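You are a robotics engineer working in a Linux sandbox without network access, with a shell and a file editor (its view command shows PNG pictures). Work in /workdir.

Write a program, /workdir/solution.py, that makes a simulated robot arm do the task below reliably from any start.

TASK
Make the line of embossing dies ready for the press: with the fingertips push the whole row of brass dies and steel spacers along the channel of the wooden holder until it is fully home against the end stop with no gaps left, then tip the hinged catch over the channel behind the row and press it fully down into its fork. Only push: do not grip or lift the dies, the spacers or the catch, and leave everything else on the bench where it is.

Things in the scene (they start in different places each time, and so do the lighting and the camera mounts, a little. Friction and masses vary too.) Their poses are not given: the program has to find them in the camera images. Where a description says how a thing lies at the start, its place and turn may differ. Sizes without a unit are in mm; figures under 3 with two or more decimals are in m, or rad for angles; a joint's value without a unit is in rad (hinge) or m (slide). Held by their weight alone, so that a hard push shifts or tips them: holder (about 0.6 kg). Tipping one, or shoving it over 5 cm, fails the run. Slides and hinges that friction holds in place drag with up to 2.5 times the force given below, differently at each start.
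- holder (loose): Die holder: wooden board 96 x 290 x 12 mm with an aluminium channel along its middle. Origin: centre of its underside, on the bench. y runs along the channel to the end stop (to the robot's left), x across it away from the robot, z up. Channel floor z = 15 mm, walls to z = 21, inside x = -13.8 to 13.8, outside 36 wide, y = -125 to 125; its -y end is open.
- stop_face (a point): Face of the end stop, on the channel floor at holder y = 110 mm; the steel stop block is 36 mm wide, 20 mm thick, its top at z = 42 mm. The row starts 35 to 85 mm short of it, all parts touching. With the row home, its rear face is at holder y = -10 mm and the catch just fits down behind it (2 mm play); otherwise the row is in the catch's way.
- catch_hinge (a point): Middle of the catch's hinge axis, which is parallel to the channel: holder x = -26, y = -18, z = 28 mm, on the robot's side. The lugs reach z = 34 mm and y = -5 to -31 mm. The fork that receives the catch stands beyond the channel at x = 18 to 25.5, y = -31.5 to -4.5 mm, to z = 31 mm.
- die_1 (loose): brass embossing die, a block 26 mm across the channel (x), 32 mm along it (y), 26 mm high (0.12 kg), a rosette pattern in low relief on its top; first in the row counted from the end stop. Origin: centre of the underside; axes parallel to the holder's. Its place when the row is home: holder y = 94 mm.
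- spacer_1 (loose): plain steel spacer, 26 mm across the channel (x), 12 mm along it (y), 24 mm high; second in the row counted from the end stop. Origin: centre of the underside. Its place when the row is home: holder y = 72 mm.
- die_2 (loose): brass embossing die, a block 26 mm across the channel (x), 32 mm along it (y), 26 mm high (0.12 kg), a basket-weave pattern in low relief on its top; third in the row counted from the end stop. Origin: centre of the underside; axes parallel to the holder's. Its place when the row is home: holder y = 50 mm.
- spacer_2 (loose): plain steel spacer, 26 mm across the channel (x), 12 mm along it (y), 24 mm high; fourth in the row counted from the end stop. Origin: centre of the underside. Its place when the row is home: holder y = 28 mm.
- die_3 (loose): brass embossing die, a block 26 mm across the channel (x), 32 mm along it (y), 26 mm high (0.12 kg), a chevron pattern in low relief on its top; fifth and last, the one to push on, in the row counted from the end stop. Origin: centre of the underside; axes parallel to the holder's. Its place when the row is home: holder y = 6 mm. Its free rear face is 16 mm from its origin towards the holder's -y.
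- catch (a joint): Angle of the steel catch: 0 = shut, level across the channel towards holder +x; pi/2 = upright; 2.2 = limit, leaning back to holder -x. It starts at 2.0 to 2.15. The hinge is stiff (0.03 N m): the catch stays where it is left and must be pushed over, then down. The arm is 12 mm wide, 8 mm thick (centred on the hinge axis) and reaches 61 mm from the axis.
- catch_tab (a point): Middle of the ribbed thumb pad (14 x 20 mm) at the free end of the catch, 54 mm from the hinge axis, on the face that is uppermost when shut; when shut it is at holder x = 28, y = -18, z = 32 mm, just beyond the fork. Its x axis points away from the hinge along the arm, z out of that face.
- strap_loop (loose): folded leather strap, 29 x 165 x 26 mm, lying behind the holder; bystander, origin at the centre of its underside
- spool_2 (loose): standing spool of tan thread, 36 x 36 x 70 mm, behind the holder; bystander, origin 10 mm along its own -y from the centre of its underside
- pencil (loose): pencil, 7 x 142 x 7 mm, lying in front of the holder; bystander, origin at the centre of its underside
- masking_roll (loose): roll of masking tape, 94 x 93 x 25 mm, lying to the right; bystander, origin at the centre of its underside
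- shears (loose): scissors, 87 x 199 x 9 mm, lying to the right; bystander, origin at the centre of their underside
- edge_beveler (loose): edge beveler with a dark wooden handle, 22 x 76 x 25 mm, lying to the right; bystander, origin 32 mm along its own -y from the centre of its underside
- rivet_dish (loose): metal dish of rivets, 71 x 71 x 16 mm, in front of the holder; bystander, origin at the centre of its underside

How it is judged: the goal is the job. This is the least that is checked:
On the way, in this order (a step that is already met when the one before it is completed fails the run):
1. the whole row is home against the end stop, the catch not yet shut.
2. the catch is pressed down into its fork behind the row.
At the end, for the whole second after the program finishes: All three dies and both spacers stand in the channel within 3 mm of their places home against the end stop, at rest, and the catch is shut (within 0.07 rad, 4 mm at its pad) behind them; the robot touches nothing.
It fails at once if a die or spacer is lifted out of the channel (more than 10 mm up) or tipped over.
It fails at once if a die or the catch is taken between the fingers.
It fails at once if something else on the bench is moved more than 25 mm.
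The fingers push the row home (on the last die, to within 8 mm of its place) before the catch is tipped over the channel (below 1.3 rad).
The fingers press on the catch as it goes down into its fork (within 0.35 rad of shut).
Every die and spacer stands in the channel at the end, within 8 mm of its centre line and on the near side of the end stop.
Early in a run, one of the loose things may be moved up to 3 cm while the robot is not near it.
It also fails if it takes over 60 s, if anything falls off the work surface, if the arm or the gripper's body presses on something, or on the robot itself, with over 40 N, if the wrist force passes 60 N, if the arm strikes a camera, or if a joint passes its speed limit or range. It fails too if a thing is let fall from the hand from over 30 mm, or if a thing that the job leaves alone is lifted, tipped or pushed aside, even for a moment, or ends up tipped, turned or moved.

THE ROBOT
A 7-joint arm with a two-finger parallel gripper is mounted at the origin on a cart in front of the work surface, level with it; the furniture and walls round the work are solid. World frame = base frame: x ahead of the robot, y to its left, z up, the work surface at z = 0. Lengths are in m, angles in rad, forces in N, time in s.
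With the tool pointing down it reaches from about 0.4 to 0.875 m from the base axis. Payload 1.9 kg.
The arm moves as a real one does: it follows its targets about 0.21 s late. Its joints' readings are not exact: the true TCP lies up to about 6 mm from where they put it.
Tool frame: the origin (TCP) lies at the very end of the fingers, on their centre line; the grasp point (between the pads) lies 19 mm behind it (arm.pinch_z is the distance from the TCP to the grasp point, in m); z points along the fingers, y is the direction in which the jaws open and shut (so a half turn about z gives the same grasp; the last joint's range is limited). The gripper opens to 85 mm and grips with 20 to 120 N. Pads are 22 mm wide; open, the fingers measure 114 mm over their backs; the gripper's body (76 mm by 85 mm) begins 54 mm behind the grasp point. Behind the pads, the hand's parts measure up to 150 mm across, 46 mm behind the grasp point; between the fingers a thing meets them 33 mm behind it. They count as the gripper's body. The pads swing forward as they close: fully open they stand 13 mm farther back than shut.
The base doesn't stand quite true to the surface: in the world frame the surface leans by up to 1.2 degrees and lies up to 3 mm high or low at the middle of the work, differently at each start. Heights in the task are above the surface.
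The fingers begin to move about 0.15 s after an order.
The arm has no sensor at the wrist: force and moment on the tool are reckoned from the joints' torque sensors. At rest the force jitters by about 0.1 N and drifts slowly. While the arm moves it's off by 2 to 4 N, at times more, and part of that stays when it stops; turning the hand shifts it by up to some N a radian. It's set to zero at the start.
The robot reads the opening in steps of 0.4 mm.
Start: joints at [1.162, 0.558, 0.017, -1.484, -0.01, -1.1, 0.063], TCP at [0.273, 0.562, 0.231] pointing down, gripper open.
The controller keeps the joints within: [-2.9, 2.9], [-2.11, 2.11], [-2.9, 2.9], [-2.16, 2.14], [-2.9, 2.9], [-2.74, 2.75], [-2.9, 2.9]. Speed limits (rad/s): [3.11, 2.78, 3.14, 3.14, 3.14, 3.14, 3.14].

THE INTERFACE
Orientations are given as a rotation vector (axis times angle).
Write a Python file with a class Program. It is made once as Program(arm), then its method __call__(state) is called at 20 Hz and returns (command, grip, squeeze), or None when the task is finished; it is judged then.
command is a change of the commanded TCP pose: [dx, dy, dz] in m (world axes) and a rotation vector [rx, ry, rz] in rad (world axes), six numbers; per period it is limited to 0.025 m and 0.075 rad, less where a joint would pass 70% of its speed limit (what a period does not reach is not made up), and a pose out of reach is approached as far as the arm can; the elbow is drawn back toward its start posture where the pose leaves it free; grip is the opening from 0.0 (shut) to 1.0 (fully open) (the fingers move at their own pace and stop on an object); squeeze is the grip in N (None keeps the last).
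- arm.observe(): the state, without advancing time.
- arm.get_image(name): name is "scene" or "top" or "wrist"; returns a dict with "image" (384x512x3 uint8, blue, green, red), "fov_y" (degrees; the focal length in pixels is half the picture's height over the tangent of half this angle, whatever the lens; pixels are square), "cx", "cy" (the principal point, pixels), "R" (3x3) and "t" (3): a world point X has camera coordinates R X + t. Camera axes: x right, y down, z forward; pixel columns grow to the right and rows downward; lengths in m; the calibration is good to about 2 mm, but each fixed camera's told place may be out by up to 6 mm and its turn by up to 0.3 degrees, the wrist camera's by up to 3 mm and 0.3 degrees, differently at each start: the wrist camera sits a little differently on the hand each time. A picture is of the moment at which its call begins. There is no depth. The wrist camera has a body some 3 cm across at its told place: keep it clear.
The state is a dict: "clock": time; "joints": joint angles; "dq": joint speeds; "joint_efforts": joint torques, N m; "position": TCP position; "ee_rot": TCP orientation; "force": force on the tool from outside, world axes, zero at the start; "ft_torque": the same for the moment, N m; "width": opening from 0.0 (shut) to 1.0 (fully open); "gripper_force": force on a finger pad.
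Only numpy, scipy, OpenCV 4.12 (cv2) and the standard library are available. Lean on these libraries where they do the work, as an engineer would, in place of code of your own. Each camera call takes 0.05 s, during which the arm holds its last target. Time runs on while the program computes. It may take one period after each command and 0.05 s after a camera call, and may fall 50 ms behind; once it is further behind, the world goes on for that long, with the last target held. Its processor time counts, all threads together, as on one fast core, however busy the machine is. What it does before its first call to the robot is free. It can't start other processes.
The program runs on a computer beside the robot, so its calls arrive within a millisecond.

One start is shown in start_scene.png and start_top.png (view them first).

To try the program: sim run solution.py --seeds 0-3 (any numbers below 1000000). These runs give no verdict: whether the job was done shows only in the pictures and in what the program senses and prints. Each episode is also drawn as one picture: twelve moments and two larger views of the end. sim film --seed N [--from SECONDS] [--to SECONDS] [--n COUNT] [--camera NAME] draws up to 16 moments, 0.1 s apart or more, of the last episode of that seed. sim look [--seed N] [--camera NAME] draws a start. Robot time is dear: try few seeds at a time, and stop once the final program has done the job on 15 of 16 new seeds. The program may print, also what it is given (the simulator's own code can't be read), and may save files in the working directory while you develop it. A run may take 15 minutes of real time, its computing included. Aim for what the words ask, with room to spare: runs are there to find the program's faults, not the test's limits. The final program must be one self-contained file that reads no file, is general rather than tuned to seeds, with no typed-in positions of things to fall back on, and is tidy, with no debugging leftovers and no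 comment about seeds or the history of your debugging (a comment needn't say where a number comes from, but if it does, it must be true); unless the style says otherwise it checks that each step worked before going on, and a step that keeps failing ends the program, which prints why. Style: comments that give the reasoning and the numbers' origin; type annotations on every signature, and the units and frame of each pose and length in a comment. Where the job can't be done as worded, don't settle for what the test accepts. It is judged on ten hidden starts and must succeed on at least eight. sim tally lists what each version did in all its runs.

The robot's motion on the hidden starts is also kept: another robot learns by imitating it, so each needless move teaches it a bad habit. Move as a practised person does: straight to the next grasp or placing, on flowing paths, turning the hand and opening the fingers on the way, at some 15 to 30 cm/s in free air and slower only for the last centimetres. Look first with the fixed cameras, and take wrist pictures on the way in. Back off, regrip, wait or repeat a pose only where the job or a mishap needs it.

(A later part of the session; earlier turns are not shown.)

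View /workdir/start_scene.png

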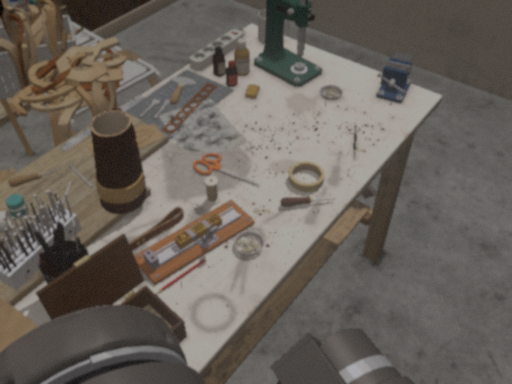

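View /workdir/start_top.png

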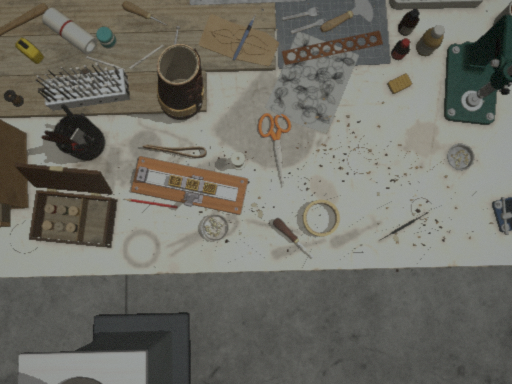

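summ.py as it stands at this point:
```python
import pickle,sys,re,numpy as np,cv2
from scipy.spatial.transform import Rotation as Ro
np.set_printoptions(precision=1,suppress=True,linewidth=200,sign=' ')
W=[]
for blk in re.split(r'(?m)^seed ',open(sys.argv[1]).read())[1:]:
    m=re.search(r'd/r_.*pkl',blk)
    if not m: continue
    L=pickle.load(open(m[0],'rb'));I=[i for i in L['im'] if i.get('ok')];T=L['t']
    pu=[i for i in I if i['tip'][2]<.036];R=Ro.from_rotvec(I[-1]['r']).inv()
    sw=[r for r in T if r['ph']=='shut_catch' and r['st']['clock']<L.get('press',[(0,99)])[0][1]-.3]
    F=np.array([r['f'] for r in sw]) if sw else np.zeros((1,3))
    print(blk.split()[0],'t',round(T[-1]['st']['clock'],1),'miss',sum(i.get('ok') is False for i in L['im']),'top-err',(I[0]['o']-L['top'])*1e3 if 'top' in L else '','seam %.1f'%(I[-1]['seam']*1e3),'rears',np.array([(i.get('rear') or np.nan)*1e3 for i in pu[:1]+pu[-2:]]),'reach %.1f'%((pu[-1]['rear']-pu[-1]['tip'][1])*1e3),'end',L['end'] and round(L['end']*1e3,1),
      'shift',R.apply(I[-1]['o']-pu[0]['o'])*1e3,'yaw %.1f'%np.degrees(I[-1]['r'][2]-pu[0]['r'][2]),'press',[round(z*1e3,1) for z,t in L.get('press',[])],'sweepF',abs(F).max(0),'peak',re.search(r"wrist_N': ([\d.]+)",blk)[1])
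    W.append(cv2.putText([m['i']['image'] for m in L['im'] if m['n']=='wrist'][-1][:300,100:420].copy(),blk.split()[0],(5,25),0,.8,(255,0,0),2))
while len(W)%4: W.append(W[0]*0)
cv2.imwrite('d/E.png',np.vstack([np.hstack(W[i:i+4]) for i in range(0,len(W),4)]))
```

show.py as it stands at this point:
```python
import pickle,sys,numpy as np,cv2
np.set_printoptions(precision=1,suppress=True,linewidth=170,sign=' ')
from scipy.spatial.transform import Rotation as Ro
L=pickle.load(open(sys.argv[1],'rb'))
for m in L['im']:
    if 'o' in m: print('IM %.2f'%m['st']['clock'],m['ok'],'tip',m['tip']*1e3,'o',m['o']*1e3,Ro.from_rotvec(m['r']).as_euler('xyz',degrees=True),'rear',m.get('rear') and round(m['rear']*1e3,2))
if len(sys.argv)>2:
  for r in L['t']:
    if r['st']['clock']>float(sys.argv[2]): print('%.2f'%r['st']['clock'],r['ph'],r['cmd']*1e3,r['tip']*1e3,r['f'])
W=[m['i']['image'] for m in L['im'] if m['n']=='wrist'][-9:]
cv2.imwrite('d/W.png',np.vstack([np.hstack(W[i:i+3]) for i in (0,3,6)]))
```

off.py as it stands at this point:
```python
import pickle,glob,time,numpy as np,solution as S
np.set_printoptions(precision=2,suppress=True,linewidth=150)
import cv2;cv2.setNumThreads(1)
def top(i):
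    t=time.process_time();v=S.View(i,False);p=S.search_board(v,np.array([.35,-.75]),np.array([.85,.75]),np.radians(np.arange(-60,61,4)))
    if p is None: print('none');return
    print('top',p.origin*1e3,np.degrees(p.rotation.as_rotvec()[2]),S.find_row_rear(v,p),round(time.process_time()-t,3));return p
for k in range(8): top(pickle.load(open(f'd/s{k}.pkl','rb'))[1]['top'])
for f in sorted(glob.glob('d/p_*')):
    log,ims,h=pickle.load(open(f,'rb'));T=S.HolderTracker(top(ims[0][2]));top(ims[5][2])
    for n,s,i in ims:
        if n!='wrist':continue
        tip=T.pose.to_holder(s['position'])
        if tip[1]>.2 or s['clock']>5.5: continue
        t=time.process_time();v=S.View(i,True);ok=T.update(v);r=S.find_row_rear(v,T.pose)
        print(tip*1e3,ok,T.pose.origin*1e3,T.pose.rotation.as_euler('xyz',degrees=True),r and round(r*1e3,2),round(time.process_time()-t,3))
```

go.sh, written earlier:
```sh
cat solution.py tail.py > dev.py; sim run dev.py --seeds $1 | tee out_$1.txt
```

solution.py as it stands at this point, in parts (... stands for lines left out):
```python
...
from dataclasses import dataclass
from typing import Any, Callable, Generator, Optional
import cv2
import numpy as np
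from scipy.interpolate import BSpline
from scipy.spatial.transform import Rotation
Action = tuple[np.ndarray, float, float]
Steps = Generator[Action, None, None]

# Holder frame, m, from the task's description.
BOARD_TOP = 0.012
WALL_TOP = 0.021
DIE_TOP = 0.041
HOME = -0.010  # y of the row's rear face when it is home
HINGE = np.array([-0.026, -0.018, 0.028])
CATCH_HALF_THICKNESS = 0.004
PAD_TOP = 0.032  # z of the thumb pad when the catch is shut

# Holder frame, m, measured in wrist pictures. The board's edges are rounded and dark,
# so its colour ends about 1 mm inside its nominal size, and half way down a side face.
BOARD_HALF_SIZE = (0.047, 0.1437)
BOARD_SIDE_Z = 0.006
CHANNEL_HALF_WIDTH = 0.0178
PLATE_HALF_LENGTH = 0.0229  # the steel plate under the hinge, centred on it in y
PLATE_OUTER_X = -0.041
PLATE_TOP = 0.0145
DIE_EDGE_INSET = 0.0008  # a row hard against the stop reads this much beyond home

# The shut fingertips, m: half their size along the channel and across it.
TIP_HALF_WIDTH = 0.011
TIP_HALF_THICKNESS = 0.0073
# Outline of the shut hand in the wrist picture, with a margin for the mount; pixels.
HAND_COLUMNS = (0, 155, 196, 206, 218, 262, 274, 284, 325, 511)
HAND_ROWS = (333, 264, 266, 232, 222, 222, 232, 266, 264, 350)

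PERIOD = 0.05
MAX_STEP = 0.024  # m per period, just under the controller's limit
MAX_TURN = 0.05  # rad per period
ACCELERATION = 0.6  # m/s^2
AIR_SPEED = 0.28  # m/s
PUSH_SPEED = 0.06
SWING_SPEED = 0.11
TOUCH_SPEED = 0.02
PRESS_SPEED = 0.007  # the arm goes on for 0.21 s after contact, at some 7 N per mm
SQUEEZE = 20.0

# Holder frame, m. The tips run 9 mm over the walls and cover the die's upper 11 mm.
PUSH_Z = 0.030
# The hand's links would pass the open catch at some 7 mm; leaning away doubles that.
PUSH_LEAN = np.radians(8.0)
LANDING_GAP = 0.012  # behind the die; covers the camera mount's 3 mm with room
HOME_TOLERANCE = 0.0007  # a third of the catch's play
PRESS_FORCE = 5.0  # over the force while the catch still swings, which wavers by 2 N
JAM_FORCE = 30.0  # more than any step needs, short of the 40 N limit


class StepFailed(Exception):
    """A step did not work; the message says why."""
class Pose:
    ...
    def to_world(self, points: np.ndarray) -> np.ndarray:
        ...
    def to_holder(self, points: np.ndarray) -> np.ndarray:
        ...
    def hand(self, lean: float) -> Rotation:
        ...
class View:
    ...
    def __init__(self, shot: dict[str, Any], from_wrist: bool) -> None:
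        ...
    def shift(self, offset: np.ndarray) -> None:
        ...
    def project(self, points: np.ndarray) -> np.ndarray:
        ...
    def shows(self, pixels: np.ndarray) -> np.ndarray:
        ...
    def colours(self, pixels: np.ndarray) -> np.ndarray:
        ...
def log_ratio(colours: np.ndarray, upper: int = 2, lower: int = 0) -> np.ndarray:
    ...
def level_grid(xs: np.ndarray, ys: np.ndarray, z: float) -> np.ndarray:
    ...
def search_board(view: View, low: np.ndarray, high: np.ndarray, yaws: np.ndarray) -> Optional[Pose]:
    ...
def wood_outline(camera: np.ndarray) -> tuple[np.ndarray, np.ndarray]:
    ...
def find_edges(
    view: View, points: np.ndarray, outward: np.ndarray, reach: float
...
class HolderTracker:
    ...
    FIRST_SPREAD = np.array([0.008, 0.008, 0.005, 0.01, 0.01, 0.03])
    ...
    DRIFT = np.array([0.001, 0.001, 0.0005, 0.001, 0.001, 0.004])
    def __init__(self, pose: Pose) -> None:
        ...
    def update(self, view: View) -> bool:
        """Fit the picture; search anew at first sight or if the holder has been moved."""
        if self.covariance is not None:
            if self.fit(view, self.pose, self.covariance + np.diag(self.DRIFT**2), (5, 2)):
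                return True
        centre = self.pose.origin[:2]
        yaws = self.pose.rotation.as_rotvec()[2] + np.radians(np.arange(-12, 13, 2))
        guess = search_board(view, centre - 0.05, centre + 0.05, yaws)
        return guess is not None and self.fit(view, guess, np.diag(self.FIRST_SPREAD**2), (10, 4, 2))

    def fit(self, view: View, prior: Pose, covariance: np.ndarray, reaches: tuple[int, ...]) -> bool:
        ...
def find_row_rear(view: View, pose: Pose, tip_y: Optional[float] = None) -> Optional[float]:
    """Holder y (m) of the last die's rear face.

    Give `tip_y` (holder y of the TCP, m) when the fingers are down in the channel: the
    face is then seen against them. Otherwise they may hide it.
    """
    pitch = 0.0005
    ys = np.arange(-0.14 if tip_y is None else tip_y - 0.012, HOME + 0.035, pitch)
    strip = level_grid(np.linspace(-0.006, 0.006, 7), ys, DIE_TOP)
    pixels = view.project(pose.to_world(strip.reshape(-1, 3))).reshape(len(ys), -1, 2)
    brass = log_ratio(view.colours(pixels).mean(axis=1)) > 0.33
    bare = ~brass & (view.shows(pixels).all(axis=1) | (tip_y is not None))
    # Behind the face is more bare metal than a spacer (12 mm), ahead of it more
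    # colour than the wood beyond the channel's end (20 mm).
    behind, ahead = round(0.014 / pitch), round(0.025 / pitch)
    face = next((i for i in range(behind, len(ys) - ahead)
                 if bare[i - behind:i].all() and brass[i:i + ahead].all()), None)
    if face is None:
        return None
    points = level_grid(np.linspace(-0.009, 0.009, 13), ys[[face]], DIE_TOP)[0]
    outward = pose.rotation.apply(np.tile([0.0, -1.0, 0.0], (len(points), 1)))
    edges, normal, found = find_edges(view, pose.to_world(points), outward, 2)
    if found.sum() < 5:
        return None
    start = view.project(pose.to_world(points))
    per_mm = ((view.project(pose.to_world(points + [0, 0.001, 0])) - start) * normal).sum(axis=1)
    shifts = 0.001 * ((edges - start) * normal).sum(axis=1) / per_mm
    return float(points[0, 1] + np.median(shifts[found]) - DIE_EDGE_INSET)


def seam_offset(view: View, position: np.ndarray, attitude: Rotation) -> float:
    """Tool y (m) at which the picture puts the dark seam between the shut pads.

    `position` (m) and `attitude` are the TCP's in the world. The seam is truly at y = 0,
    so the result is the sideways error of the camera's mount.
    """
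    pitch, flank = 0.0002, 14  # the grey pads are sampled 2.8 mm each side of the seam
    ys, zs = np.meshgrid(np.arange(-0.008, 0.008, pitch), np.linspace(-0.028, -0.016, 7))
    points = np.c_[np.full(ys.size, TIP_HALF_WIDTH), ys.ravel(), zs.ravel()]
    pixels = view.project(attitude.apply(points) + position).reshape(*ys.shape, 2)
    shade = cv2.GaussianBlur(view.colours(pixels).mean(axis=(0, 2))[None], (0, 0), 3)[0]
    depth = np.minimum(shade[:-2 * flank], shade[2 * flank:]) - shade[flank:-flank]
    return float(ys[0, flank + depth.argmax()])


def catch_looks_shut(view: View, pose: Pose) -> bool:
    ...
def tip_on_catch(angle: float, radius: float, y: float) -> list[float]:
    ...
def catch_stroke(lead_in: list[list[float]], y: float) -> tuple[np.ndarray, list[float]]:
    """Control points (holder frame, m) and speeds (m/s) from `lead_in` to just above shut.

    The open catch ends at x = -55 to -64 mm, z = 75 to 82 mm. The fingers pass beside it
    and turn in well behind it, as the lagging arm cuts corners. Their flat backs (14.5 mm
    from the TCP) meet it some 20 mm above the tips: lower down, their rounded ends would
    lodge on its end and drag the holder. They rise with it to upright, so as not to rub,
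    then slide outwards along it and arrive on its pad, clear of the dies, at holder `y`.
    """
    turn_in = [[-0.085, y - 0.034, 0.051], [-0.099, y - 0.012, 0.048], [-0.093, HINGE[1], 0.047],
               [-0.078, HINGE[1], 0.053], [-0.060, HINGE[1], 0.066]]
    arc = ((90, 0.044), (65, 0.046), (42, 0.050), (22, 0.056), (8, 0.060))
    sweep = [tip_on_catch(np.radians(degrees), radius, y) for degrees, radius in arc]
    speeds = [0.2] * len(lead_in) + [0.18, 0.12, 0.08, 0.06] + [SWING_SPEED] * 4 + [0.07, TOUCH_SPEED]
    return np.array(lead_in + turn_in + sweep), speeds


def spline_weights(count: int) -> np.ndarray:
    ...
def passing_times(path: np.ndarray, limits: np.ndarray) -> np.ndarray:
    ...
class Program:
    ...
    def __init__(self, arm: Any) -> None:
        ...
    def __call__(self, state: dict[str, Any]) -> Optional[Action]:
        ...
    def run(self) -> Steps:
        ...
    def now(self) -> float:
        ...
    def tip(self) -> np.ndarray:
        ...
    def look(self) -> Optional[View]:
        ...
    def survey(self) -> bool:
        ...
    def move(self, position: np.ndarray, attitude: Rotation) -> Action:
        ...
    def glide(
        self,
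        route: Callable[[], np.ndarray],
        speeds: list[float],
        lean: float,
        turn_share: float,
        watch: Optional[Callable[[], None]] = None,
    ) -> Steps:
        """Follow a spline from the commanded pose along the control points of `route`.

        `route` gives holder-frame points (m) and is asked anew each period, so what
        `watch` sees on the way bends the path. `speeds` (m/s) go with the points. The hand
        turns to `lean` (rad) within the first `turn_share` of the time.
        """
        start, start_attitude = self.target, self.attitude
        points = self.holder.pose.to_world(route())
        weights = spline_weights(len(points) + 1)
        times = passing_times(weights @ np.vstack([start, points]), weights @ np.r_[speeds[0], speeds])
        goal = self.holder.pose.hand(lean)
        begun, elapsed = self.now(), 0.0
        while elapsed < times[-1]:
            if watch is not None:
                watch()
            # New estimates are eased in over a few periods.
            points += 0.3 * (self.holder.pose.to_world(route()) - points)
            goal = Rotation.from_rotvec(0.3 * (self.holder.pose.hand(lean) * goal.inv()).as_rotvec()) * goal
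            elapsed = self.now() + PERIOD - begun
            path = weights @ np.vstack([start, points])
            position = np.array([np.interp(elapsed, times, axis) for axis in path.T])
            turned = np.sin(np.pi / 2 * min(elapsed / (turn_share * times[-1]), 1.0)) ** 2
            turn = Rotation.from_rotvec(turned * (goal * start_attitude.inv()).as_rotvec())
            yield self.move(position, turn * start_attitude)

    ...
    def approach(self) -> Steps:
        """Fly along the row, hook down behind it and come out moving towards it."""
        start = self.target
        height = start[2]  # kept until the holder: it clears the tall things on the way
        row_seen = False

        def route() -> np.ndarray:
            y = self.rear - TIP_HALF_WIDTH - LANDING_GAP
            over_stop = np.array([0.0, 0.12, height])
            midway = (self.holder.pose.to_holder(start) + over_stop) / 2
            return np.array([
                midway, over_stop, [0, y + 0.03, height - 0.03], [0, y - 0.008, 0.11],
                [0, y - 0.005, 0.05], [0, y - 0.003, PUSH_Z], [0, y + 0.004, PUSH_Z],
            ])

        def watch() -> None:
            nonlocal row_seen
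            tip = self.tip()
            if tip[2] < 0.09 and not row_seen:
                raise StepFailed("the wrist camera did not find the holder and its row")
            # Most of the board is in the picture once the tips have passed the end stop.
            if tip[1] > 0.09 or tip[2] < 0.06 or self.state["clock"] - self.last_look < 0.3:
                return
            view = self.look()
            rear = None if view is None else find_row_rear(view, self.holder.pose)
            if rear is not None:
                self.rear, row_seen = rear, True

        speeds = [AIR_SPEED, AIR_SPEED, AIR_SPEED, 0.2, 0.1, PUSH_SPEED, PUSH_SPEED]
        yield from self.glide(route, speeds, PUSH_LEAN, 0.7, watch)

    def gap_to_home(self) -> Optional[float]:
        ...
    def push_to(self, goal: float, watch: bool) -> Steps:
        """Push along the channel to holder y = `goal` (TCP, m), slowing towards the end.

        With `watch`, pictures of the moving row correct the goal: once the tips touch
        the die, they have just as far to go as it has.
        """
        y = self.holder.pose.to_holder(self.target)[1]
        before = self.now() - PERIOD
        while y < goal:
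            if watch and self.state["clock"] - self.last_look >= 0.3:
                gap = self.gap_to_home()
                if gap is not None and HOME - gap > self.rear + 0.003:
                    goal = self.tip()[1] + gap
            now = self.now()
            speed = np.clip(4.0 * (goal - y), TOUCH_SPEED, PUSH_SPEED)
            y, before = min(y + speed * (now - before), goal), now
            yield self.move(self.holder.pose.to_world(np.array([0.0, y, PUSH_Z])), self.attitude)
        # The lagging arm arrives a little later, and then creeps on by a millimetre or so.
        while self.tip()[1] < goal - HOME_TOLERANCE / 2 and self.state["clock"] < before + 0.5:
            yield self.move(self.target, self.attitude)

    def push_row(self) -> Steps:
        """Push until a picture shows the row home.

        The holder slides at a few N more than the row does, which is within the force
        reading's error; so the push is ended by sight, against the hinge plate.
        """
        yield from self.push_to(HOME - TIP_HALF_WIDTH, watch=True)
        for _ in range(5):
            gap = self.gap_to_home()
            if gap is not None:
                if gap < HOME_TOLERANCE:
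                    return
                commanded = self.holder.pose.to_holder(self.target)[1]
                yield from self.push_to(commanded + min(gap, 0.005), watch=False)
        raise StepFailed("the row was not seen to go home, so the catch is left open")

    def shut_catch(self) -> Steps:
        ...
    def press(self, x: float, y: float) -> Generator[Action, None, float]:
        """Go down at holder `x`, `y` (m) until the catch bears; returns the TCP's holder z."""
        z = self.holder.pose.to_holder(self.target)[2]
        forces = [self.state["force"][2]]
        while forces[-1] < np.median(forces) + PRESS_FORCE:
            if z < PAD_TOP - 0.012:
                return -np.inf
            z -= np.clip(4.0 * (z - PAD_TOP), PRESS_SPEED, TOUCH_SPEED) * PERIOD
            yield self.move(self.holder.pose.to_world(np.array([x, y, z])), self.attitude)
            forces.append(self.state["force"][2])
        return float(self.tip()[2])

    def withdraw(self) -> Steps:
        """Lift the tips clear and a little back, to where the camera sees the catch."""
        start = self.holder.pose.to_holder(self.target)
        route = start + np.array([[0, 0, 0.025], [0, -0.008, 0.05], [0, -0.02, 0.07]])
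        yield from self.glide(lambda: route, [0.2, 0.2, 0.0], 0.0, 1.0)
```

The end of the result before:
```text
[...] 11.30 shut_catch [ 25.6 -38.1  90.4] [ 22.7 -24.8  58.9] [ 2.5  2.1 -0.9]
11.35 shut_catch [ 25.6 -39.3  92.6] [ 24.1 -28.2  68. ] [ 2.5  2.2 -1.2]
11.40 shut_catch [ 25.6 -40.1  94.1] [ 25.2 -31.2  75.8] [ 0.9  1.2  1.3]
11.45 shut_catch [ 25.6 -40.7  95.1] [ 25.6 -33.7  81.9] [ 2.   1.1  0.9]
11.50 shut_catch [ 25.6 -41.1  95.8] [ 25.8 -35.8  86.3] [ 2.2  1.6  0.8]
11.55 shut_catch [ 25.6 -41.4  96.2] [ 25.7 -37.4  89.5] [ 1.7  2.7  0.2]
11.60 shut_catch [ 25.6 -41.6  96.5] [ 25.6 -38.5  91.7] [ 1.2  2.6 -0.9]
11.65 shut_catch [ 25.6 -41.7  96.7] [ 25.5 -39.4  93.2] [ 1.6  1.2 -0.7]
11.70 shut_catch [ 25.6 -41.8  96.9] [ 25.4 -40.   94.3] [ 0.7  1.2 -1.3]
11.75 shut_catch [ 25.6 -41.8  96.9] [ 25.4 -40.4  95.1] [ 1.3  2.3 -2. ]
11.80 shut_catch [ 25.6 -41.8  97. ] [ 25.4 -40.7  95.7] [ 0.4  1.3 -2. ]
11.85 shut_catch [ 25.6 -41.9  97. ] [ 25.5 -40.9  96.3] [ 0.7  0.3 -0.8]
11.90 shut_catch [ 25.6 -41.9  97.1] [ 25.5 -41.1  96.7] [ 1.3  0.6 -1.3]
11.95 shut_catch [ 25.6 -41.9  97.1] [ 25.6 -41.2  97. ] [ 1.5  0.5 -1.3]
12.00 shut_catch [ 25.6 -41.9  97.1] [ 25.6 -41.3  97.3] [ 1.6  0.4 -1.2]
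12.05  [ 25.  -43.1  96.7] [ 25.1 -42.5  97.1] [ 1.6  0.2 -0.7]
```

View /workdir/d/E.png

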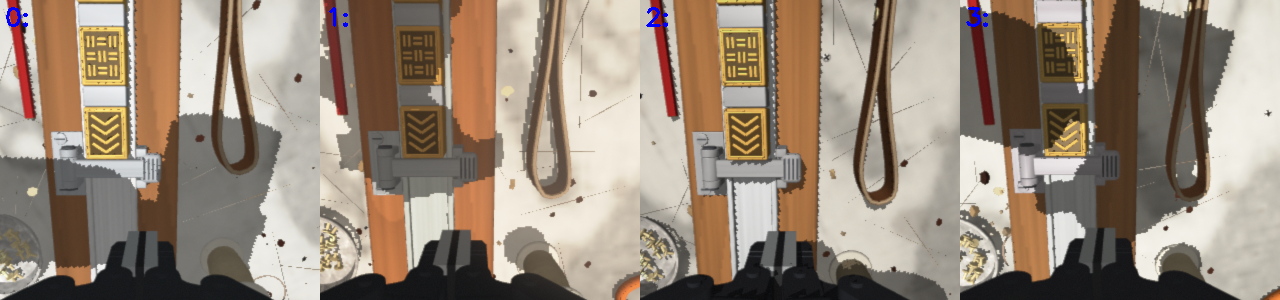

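```bash
cd /workdir; python - <<'E'
s=open('solution.py').read()
def rep(a,b):
    global s
    assert s.count(a)==1,a
    s=s.replace(a,b)
rep("PRESS_SPEED = 0.007","PRESS_SPEED = 0.01")
rep("TOUCH_SPEED = 0.02\n","TOUCH_SPEED = 0.035\nSEAT_SPEED = 0.02\n")
rep("4.0 * (goal - y), TOUCH_SPEED,","4.0 * (goal - y), SEAT_SPEED,")
rep("4.0 * (z - PAD_TOP)","5.0 * (z - PAD_TOP)")
rep("[0.07, TOUCH_SPEED]","[0.09, TOUCH_SPEED]")
rep("[[0, 0, 0.025], [0, -0.008, 0.05], [0, -0.02, 0.07]]","[[0.003, -0.003, 0.025], [0.003, -0.012, 0.05], [0.003, -0.025, 0.07]]")
rep("[0.2, 0.2, 0.0], 0.0, 1.0)","[0.2, 0.2, 0.04], 0.0, 1.0)")
rep("centre - 0.05, centre + 0.05","centre - 0.06, centre + 0.06")
rep("points += 0.3 *","points += EASING *")
rep("from_rotvec(0.3 *","from_rotvec(EASING *")
rep("            # New estimates are eased in over a few periods.\n","")
rep("ACCELERATION = 0.6","EASING = 0.25  # share of a new estimate taken up per period, so the path bends smoothly\nACCELERATION = 0.6")
open('solution.py','w').write(s)
import pickle,numpy as np,cv2
log,ims,h=pickle.load(open('d/p_0.516_-0.396.pkl','rb'))
def ray(i,u):
    f=192/np.tan(np.radians(i['fov_y'])/2);d=i['R'].T@[(u[0]-i['cx'])/f,(u[1]-i['cy'])/f,1];return -i['R'].T@i['t'],d/np.linalg.norm(d)
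def tri(*L):
    A=sum(np.eye(3)-np.outer(d,d) for o,d in L);B=sum((np.eye(3)-np.outer(d,d))@o for o,d in L);X=np.linalg.solve(A,B);return X,[np.linalg.norm(np.cross(X-o,d)) for o,d in L]
W=[i for n,s,i in ims if n=='wrist']
im=pickle.load(open('d/s2.pkl','rb'))[1]
print(tri(ray(W[3],(499,47)),ray(im['top'],(1117-1024,162)),ray(im['scene'],(1146-1024,251))))
E
(cat solution.py tail.py; cat <<'E'
_sv=Program.survey
def survey(s):
    r=_sv(s);p=s.holder.pose;k=int(p.origin[0]*500)%4
    d=[(.022,.022),(-.01,.03),(.03,-.005),(-.02,-.022)][k];print('inject',d)
    s.holder.pose=Pose(p.origin+[*d,0],Rotation.from_euler('z',.1*(-1)**k)*p.rotation);LOG['top']=s.holder.pose.origin;return r
Program.survey=survey
E
) > dev.py; sim run dev.py --seeds 4-7 | tee o.txt; python summ.py o.txt; for f in $(grep -o 'd/r_.*pkl' o.txt); do python show.py $f | head -6;echo; done
```

View /workdir/d/E.png

```text
(array([ 0.5664479 , -0.08781823,  0.20789819]), [np.float64(0.011873385677910218), np.float64(0.02220218887632786), np.float64(0.01936934776076347)])
seed 4: ran (12.3 s)
  peaks (forces smoothed over 0.04 s; joint_speed as a share of its limit): {'wrist_N': 18.61, 'joint_speed': 0.23}
  printed:
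    inject (-0.02, -0.022)
    Done: the row is home and the catch is shut.
    LOG d/r_1566_43003.pkl
seed 5: ran (9.7 s)
  peaks (forces smoothed over 0.04 s; joint_speed as a share of its limit): {'wrist_N': 3.15, 'joint_speed': 0.19}
  printed:
    inject (-0.01, 0.03)
    Stopped: the row was not seen to go home, so the catch is left open
    LOG d/r_1564_43100.pkl
seed 6: ran (12.7 s)
  peaks (forces smoothed over 0.04 s; joint_speed as a share of its limit): {'wrist_N': 17.36, 'joint_speed': 0.21}
  printed:
    inject (-0.02, -0.022)
    Done: the row is home and the catch is shut.
    LOG d/r_1567_46077.pkl
seed 7: ran (11.85 s)
  peaks (forces smoothed over 0.04 s; joint_speed as a share of its limit): {'wrist_N': 19.56, 'joint_speed': 0.23}
  printed:
    inject (-0.01, 0.03)
    Done: the row is home and the catch is shut.
    LOG d/r_1569_45481.pkl
seed 4 drawn, picture: /workdir/pics/film_23_4.png
seed 5 drawn, picture: /workdir/pics/film_23_5.png
seed 6 drawn, picture: /workdir/pics/film_23_6.png
seed 7 drawn, picture: /workdir/pics/film_23_7.png
4 run
4: t 10.9 miss 0 top-err [ 24.9  14.7   1.8] seam -0.8 rears [-77.1 -18.  -10.2] reach 11.3 end -10.9 shift [ 0.7  0.6  0.2] yaw 0.0 press [33.8] sweepF [ 3.9  4.4  2.6] peak 18.61
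5: t 8.3 miss 0 top-err [ 11.4 -34.4   2.5] seam -0.2 rears [-76.9 -10.9 -11. ] reach 12.3 end -10.9 shift [-0.6  4.3  0. ] yaw 0.1 press [] sweepF [ 0.  0.  0.] peak 3.15
6: t 11.3 miss 0 top-err [ 20.1  17.    7.5] seam 0.2 rears [-64.3 -10.7 -10.7] reach 10.0 end -11.3 shift [-0.3  2.9  0.3] yaw 0.0 press [29.4] sweepF [ 5.2  2.5  2.8] peak 17.36
7: t 10.4 miss 0 top-err [  8.7 -36.3   7.2] seam -1.6 rears [-52.4 -16.4 -10.3] reach 10.6 end -10.9 shift [ 0.1  0.4  0.5] yaw -0.0 press [30.4] sweepF [ 3.   2.5  3. ] peak 19.56
IM 3.65 True tip [-47.6  59.  220.6] o [ 554.9 -349.3    1.8] [ -0.3   0.2 -27. ] rear None
IM 3.95 True tip [-21.1 -12.1 210.1] o [ 554.9 -349.9    1.3] [ -0.7   0.3 -27. ] rear -78.01
IM 4.30 True tip [ -8.6 -77.8 171. ] o [ 554.9 -349.9    1. ] [ -0.6   0.2 -27. ] rear -77.25
IM 4.65 True tip [   3.5 -104.7  106.3] o [ 555.  -349.8    0.7] [ -0.5   0.2 -27. ] rear -77.18
IM 5.15 True tip [   0.3 -102.9   41.1] o [ 555.1 -349.6    0.4] [ -0.5   0.2 -27.1] rear -77.05
IM 5.50 True tip [ -0.9 -90.2  30.2] o [ 555.1 -349.5    0.4] [ -0.5   0.1 -27. ] rear -77.08

IM 3.15 True tip [-60.3 115.7 220.4] o [ 603.4 -234.4    2.5] [  0.1   0.2 -22.1] rear None
IM 3.45 True tip [-29.3  37.9 211.7] o [ 604.  -234.3    2.5] [  0.1   0.4 -22.1] rear None
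IM 3.80 True tip [-10.4 -64.9 177.4] o [ 604.5 -234.8    1.7] [  0.6   0.3 -22.1] rear -77.4
IM 4.15 True tip [   1.  -103.5  113.5] o [ 604.7 -234.8    1.4] [  0.7   0.3 -22.1] rear -77.07
IM 4.70 True tip [   0.2 -102.5   39.8] o [ 604.7 -234.7    1.4] [  0.8   0.2 -22.1] rear -76.86
IM 5.05 True tip [ -0.2 -89.6  30.8] o [ 604.6 -234.6    1.4] [  0.9   0.2 -22.2] rear -76.86

IM 3.40 True tip [-39.2  67.6 214.8] o [ 518.1 -291.     7.5] [ -0.4   0.3 -19.6] rear None
IM 3.70 True tip [-18.9  -4.2 205.1] o [ 518.2 -291.6    6.9] [ -0.6   0.4 -19.6] rear -65.02
IM 4.05 True tip [ -9.2 -67.4 167.4] o [ 518.5 -291.5    6.1] [ -0.2   0.5 -19.5] rear -64.82
IM 4.40 True tip [  2.6 -92.9 103.6] o [ 518.7 -291.4    5.8] [ -0.2   0.5 -19.5] rear -64.38
IM 4.90 True tip [  0.2 -89.9  39.8] o [ 518.8 -291.3    5.5] [ -0.2   0.4 -19.6] rear -64.3
IM 5.25 True tip [ -1.1 -76.8  29.9] o [ 518.8 -291.1    5.5] [ -0.2   0.4 -19.6] rear -64.31

IM 3.30 True tip [-50.2 118.5 215. ] o [ 560.7 -292.3    7.2] [  0.    0.  -23.4] rear None
IM 3.60 True tip [-23.9  39.7 204.5] o [ 560.8 -292.7    6.8] [  0.1   0.  -23.4] rear None
IM 3.95 True tip [ -9.3 -54.3 161.1] o [ 560.9 -293.1    6.1] [  0.4  -0.  -23.3] rear -52.76
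IM 4.30 True tip [  0.4 -81.2  98. ] o [ 560.9 -293.     5.4] [  0.6  -0.2 -23.3] rear -52.52
IM 4.75 True tip [  0.2 -78.1  40.9] o [ 560.9 -292.7    5. ] [  0.6  -0.4 -23.3] rear -52.45
IM 5.10 True tip [ -0.6 -65.5  30.7] o [ 560.9 -292.5    4.9] [  0.6  -0.5 -23.3] rear -52.43
```

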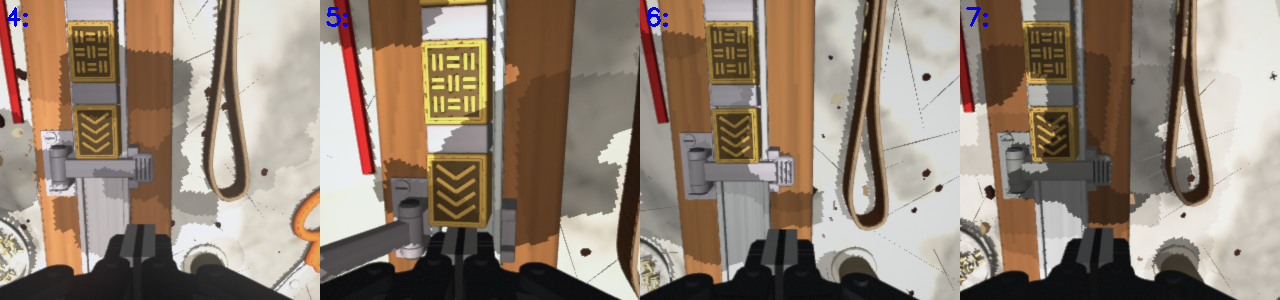

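```bash
cd /workdir; cat > v6.py <<'E'
import pickle,re,numpy as np,cv2,solution as S
from scipy.spatial.transform import Rotation as Ro
np.set_printoptions(precision=2,suppress=True,linewidth=200,sign=' ')
fs=re.findall(r'd/r_.*pkl',open('out_0-3.txt').read()+open('o.txt').read());O=[]
for f in fs:
    L=pickle.load(open(f,'rb'));m=[i for i in L['im'] if i.get('ok') and i['tip'][2]<.036][-1]
    v=S.View(m['i'],True);v.shift(Ro.from_rotvec(m['st']['ee_rot']).apply([0,-m['seam'],0]));P=S.Pose(m['o'],Ro.from_rotvec(m['r']));o=[]
    for y,s,z,xs in ((-.01,-1,.041,(-.009,.009)),(.022,1,.041,(-.009,.009)),(.034,-1,.041,(-.009,.009)),(.066,1,.041,(-.009,.009)),(.0049,-1,.012,(-.039,-.024)),(-.0409,1,.0145,(-.039,-.024)),(-.0315,1,.031,(.02,.024))):
        pts=S.level_grid(np.linspace(*xs,13),np.array([y]),z)[0];e,n,fo=S.find_edges(v,P.to_world(pts),P.rotation.apply(np.tile([0,s,0],(13,1))),3)
        a=v.project(P.to_world(pts));pm=((v.project(P.to_world(pts+[0,.001,0]))-a)*n).sum(1);o.append(np.median((((e-a)*n).sum(1)/pm)[fo]) if fo.any() else np.nan)
    print(np.array(o),P.rotation.as_euler('xyz',degrees=True),np.degrees((Ro.from_rotvec(m['st']['ee_rot'])*P.hand(S.PUSH_LEAN).inv()).as_rotvec()))
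    O.append(cv2.resize(m['i']['image'][150:290,150:310],None,fx=2.5,fy=2.5,interpolation=cv2.INTER_CUBIC))
    if f==fs[5]:
        im=L['im'];B=np.hstack([im[0]['i']['image'],im[1]['i']['image']]); print([(i['n'],i['st']['position']) for i in im[:3]])
sc=pickle.load(open('d/s2.pkl','rb'))[1]
z=lambda I:cv2.resize((255*(I/255)**.6).astype(np.uint8),None,fx=4,fy=4,interpolation=cv2.INTER_CUBIC)
cv2.imwrite('d/T.png',np.vstack([np.hstack(O[:4]),np.hstack(O[4:]),np.hstack([z(sc['top']['image'][80:260,:200]),z(sc['scene']['image'][200:380,:200])])]))
E
python v6.py
```

View /workdir/d/T.png

```text
[ 0.55  0.3   0.22 -0.24  0.04 -0.62  0.65] [  0.03  -0.02 -28.71] [ 0.23 -0.15 -0.02]
[ 0.48  0.27  0.09 -0.49  0.05 -0.77  0.9 ] [-0.28  0.08 -4.71] [ 0.45  0.21 -0.06]
[ 0.23  0.51  0.55  0.1   0.02 -1.01  0.4 ] [  0.5   -0.06 -27.03] [ 0.16 -0.01 -0.  ]
[ 0.58  0.4   0.13 -0.4   0.08 -0.43  0.72] [  0.34  -1.53 -14.22] [ 0.34  0.76  0.  ]
[ 0.64  0.27  0.39 -0.22  0.01 -0.65  0.71] [ -0.71  -0.01 -27.01] [ 0.4   0.05 -0.08]
[-0.13  0.25  0.22  0.01  0.07 -0.92  0.66] [  0.59  -0.22 -22.06] [ 0.4   0.36 -0.05]
[('top', array([ 0.27,  0.56,  0.23])), ('wrist', array([ 0.59, -0.11,  0.22])), ('wrist', array([ 0.59, -0.19,  0.21]))]
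[ 0.11  0.4   0.47 -0.15  0.07 -0.51  0.71] [ -0.43   0.15 -19.5 ] [ 0.56  0.14 -0.21]
[ 0.49  0.14  0.15 -0.34  0.1  -1.05  0.58] [  0.47  -0.8  -23.21] [ 0.49  0.44 -0.17]
```

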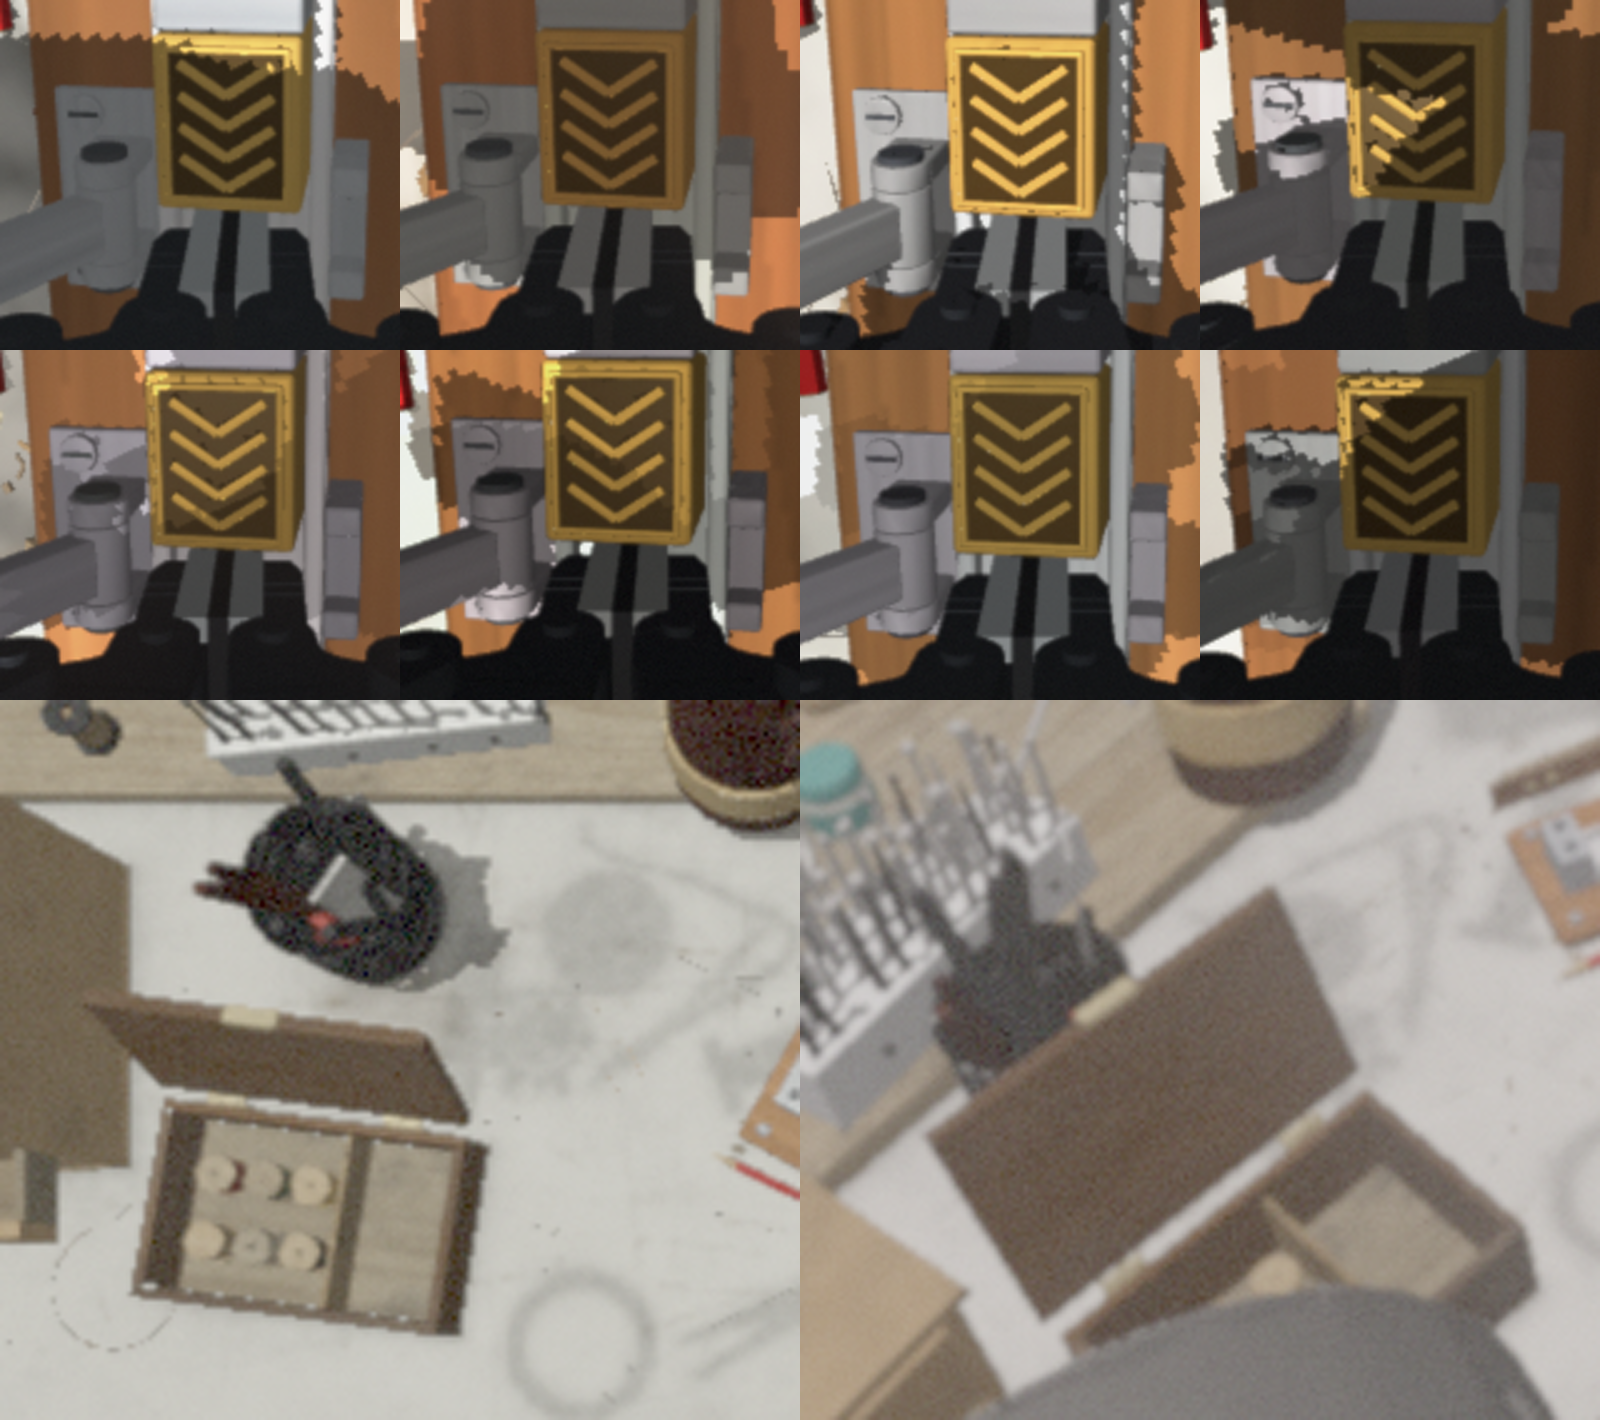

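```bash
cd /workdir; python - <<'E'
import pickle,numpy as np,cv2,re
np.set_printoptions(precision=3,suppress=True)
log,ims,h=pickle.load(open('d/p_0.516_-0.396.pkl','rb'))
def ray(i,u):
    f=192/np.tan(np.radians(i['fov_y'])/2);d=i['R'].T@[(u[0]-i['cx'])/f,(u[1]-i['cy'])/f,1];return -i['R'].T@i['t'],d/np.linalg.norm(d)
def tri(*L):
    A=sum(np.eye(3)-np.outer(d,d) for o,d in L);B=sum((np.eye(3)-np.outer(d,d))@o for o,d in L);X=np.linalg.solve(A,B);return X,np.array([np.linalg.norm(np.cross(X-o,d)) for o,d in L])
W=[i for n,s,i in ims if n=='wrist']
im=pickle.load(open('d/s2.pkl','rb'))[1]
T=lambda u,v:ray(im['top'],(u/4-.4,80+(v-700)/4-.4));C=lambda u,v:ray(im['scene'],((u-800)/4-.4,200+(v-700)/4-.4))
print('lid R',tri(ray(W[3],(499,47)),T(425,1036),C(1272,888)),tri(T(425,1036),C(1272,888)))
print('lid L',tri(T(85,1003),C(927,1135)));print('carton',tri(T(57,1155),C(968,1293)));print('tools',tri(T(200,880),C(918,895)),tri(T(287,762),C(1010,852)))
L=pickle.load(open(re.findall(r'd/r_.*pkl',open('o.txt').read())[1],'rb'))
for r in L['t'][30:75:3]: print(r['st']['position'])
E
```

```text
lid R (array([ 0.578, -0.099,  0.191]), array([0.005, 0.005, 0.006])) (array([ 0.578, -0.097,  0.188]), array([0.005, 0.005]))
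lid L (array([0.597, 0.094, 0.196]), array([0.003, 0.003]))
carton (array([0.522, 0.124, 0.176]), array([0.01, 0.01]))
tools (array([0.662, 0.019, 0.242]), array([0.004, 0.004])) (array([ 0.718, -0.029,  0.195]), array([0.024, 0.024]))
[0.421 0.305 0.232]
[0.441 0.268 0.232]
[0.457 0.229 0.232]
[0.476 0.192 0.232]
[0.496 0.155 0.231]
[0.515 0.117 0.231]
[0.533 0.078 0.231]
[0.549 0.04  0.23 ]
[0.565 0.002 0.229]
[ 0.578 -0.037  0.228]
[ 0.588 -0.078  0.225]
[ 0.593 -0.132  0.22 ]
[ 0.593 -0.171  0.217]
[ 0.585 -0.242  0.203]
[ 0.574 -0.281  0.186]
```

```bash
cd /workdir; python - <<'E'
s=open('solution.py').read()
def rep(a,b):
    global s
    assert s.count(a)==1,a
    s=s.replace(a,b)
rep("DIE_EDGE_INSET = 0.0008  # a row hard against the stop reads this much beyond home\n","")
rep("HOME = -0.010","DIE_LENGTH = 0.032\nDIE_PITCH = 0.044  # a die and a spacer\nHOME = -0.010")
a=s.index("    points = level_grid(np.linspace(-0.009");b=s.index("def seam_offset")
s=s[:a]+'''
    # One edge is good to 0.4 mm; the mean of both ends of the last two dies, to about 0.15 mm.
    shifts = []
    for y, side in ((0, -1), (DIE_LENGTH, 1), (DIE_PITCH, -1), (DIE_PITCH + DIE_LENGTH, 1)):
        points = pose.to_world(level_grid(np.linspace(-0.009, 0.009, 13), ys[[face]] + y, DIE_TOP)[0])
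        along = pose.rotation.apply([0.0, 1.0, 0.0])
        edges, normal, found = find_edges(view, points, np.tile(side * along, (len(points), 1)), 3)
        start = view.project(points)
        pixels_per_m = ((view.project(points + 1e-3 * along) - start) * normal).sum(axis=1) / 1e-3
        found &= start[:, 1] > 5
        if found.sum() >= 5:
            shifts.append(np.median((((edges - start) * normal).sum(axis=1) / pixels_per_m)[found]))
    return float(ys[face] + np.mean(shifts)) if shifts else None


'''+s[b:]
rep("        found &= start[:, 1] > 5\n","        found &= start[:, 1] > 5  # not cut off by the top of the picture\n")
rep("HOME_TOLERANCE = 0.0007  # a third of the catch's play","HOME_TOLERANCE = 0.0005  # a quarter of the catch's play\nREADING_ERROR = 0.0012  # a gap this small that stays after another push is misread")
rep('''        for _ in range(5):
            gap = self.gap_to_home()
            if gap is not None:
                if gap < HOME_TOLERANCE:
                    return
''','''        tolerance = HOME_TOLERANCE
        for _ in range(5):
            gap = self.gap_to_home()
            if gap is not None:
                if gap < tolerance:
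                    return
                tolerance = READING_ERROR
''')
rep("goal - HOME_TOLERANCE / 2 and","goal - HOME_TOLERANCE and")
rep("        height = start[2]  # kept until the holder: it clears the tall things on the way\n","")
rep('''            over_stop = np.array([0.0, 0.12, height])
            midway = (self.holder.pose.to_holder(start) + over_stop) / 2
''','''            over_stop = np.array([0.0, 0.12, CRUISE_Z])
            midway = (self.holder.pose.to_holder(start) + over_stop) / 2
            midway[2] = CRUISE_Z
''')
rep("[0, y + 0.03, height - 0.03]","[0, y + 0.03, 0.21]")
rep("# Holder frame, m. The tips run","CRUISE_Z = 0.265  # m above the bench; the open box lid on the way stands about 0.2 m high\n# Holder frame, m. The tips run")
open('solution.py','w').write(s)
E
cat > off2.py <<'E'
import pickle,re,numpy as np,solution as S
from scipy.spatial.transform import Rotation as Ro
np.set_printoptions(precision=2,suppress=True,linewidth=200,sign=' ')
for f in re.findall(r'd/r_.*pkl',open('out_0-3.txt').read()+open('o.txt').read()):
    L=pickle.load(open(f,'rb'));o=[]
    for m in [i for i in L['im'] if i.get('ok')]:
        v=S.View(m['i'],True);v.shift(Ro.from_rotvec(m['st']['ee_rot']).apply([0,-m['seam'],0]));P=S.Pose(m['o'],Ro.from_rotvec(m['r']))
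        r=S.find_row_rear(v,P,m['tip'][1] if m['tip'][2]<.045 or m['tip'][0]>.015 else None);o.append(r*1e3 if r else np.nan)
    print(np.array(o))
E
python off2.py; python off.py | grep top | cut -c1-70; bash go.sh 5-8; python summ.py out_5-8.txt
```

View /workdir/d/E.png

```text
[   nan    nan -50.07 -50.   -50.   -49.79 -29.85 -16.23  -9.78 -10.27]
[   nan -74.04 -74.12 -74.08 -73.93 -54.64 -37.03 -17.22  -9.91 -10.04]
[   nan    nan -59.09 -59.06 -59.   -58.94 -40.02 -22.18  -9.65 -10.18]
[   nan    nan -73.81 -73.79 -73.73 -73.58 -52.67 -35.16 -16.87  -9.82 -10.14]
[   nan -76.61 -76.48 -76.58 -76.53 -76.43 -54.72 -36.99 -17.45  -9.74 -10.19]
[   nan    nan -76.54 -76.44 -76.26 -76.15 -53.41 -32.16 -15.03  -9.9   -9.88  -9.9   -9.9   -9.91]
[   nan -63.79 -63.86 -63.81 -63.78 -63.66 -42.77 -25.42  -9.78  -9.77  -9.78  -9.78 -10.48]
[   nan    nan -51.96 -51.96 -51.94 -51.85 -34.25 -15.97  -9.88 -10.3 ]
top [ 554. -294.    0.] -28.0 -0.06299607949583161 0.112
top [ 566. -294.    0.] -12.000000000000002 -0.07319854291646621 0.101
top [ 518. -394.    0.] -28.0 -0.052451022409408875 0.098
top [ 526. -302.    0.] -4.0 -0.07355321458172638 0.096
top [ 518. -286.    0.] -20.0 -0.06549190073401374 0.095
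top [ 602. -230.    0.] -20.0 -0.079273083313649 0.088
top [ 550. -342.    0.] -28.0 -0.07782156309927456 0.084
top [ 562. -286.    0.] -24.000000000000004 -0.05318180981129377 0.084
top [ 518. -394.    0.] -28.0 -0.052451022409408875 0.093
top [ 518. -394.    0.] -28.0 -0.05238481399130518 0.092
top [ 526. -302.    0.] -4.0 -0.07355321458172638 0.076
top [ 526. -302.    0.] -4.0 -0.07344230720178388 0.075
top [ 554. -294.    0.] -28.0 -0.06299607949583161 0.083
top [ 554. -294.    0.] -28.0 -0.06306237372195346 0.081
top [ 566. -294.    0.] -12.000000000000002 -0.07319854291646621 0.072
top [ 566. -294.    0.] -12.000000000000002 -0.0730922130569703 0.071
seed 5: ran (12.2 s)
  peaks (forces smoothed over 0.04 s; joint_speed as a share of its limit): {'wrist_N': 20.96, 'joint_speed': 0.23}
  printed:
    Done: the row is home and the catch is shut.
    LOG d/r_1759_43100.pkl
seed 6: ran (12.3 s)
  peaks (forces smoothed over 0.04 s; joint_speed as a share of its limit): {'wrist_N': 18.57, 'joint_speed': 0.22}
  printed:
    Done: the row is home and the catch is shut.
    LOG d/r_1760_46077.pkl
seed 7: ran (12.1 s)
  peaks (forces smoothed over 0.04 s; joint_speed as a share of its limit): {'wrist_N': 19.09, 'joint_speed': 0.23}
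  printed:
    Done: the row is home and the catch is shut.
    LOG d/r_1758_45481.pkl
seed 8: ran (12.25 s)
  peaks (forces smoothed over 0.04 s; joint_speed as a share of its limit): {'wrist_N': 21.15, 'joint_speed': 0.25}
  printed:
    Done: the row is home and the catch is shut.
    LOG d/r_1764_43423.pkl
seed 5 drawn, picture: /workdir/pics/film_27_5.png
seed 6 drawn, picture: /workdir/pics/film_27_6.png
seed 7 drawn, picture: /workdir/pics/film_27_7.png
seed 8 drawn, picture: /workdir/pics/film_27_8.png
4 run
5: t 10.8 miss 0 top-err [ 1.5 -4.   3.5] seam -0.2 rears [-76.3 -10.5 -10. ] reach 13.2 end -10.1 shift [-0.1  0.5  0.2] yaw 0.0 press [32.9] sweepF [ 3.6  3.6  3.1] peak 20.96
6: t 10.9 miss 0 top-err [ 0.3 -4.8  6.6] seam 0.2 rears [-63.6 -24.4 -10.3] reach 10.9 end -10.1 shift [-0.3  0.   0.1] yaw -0.0 press [29.6] sweepF [ 4.8  3.3  2.9] peak 18.57
7: t 10.7 miss 0 top-err [-1.1 -6.4  7.5] seam -1.6 rears [-51.9 -10.5  -9.9] reach 10.9 end -10.3 shift [ 0.1  0.6  0.6] yaw -0.0 press [30.5] sweepF [ 2.9  2.3  2.5] peak 19.09
8: t 10.8 miss 0 top-err [ 3.2 -3.1  0.9] seam -1.6 rears [-75.8 -16.9 -10.3] reach 10.5 end -10.2 shift [-0.1  1.   0.6] yaw 0.0 press [30.7] sweepF [ 3.9  3.1  3.1] peak 21.15
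```

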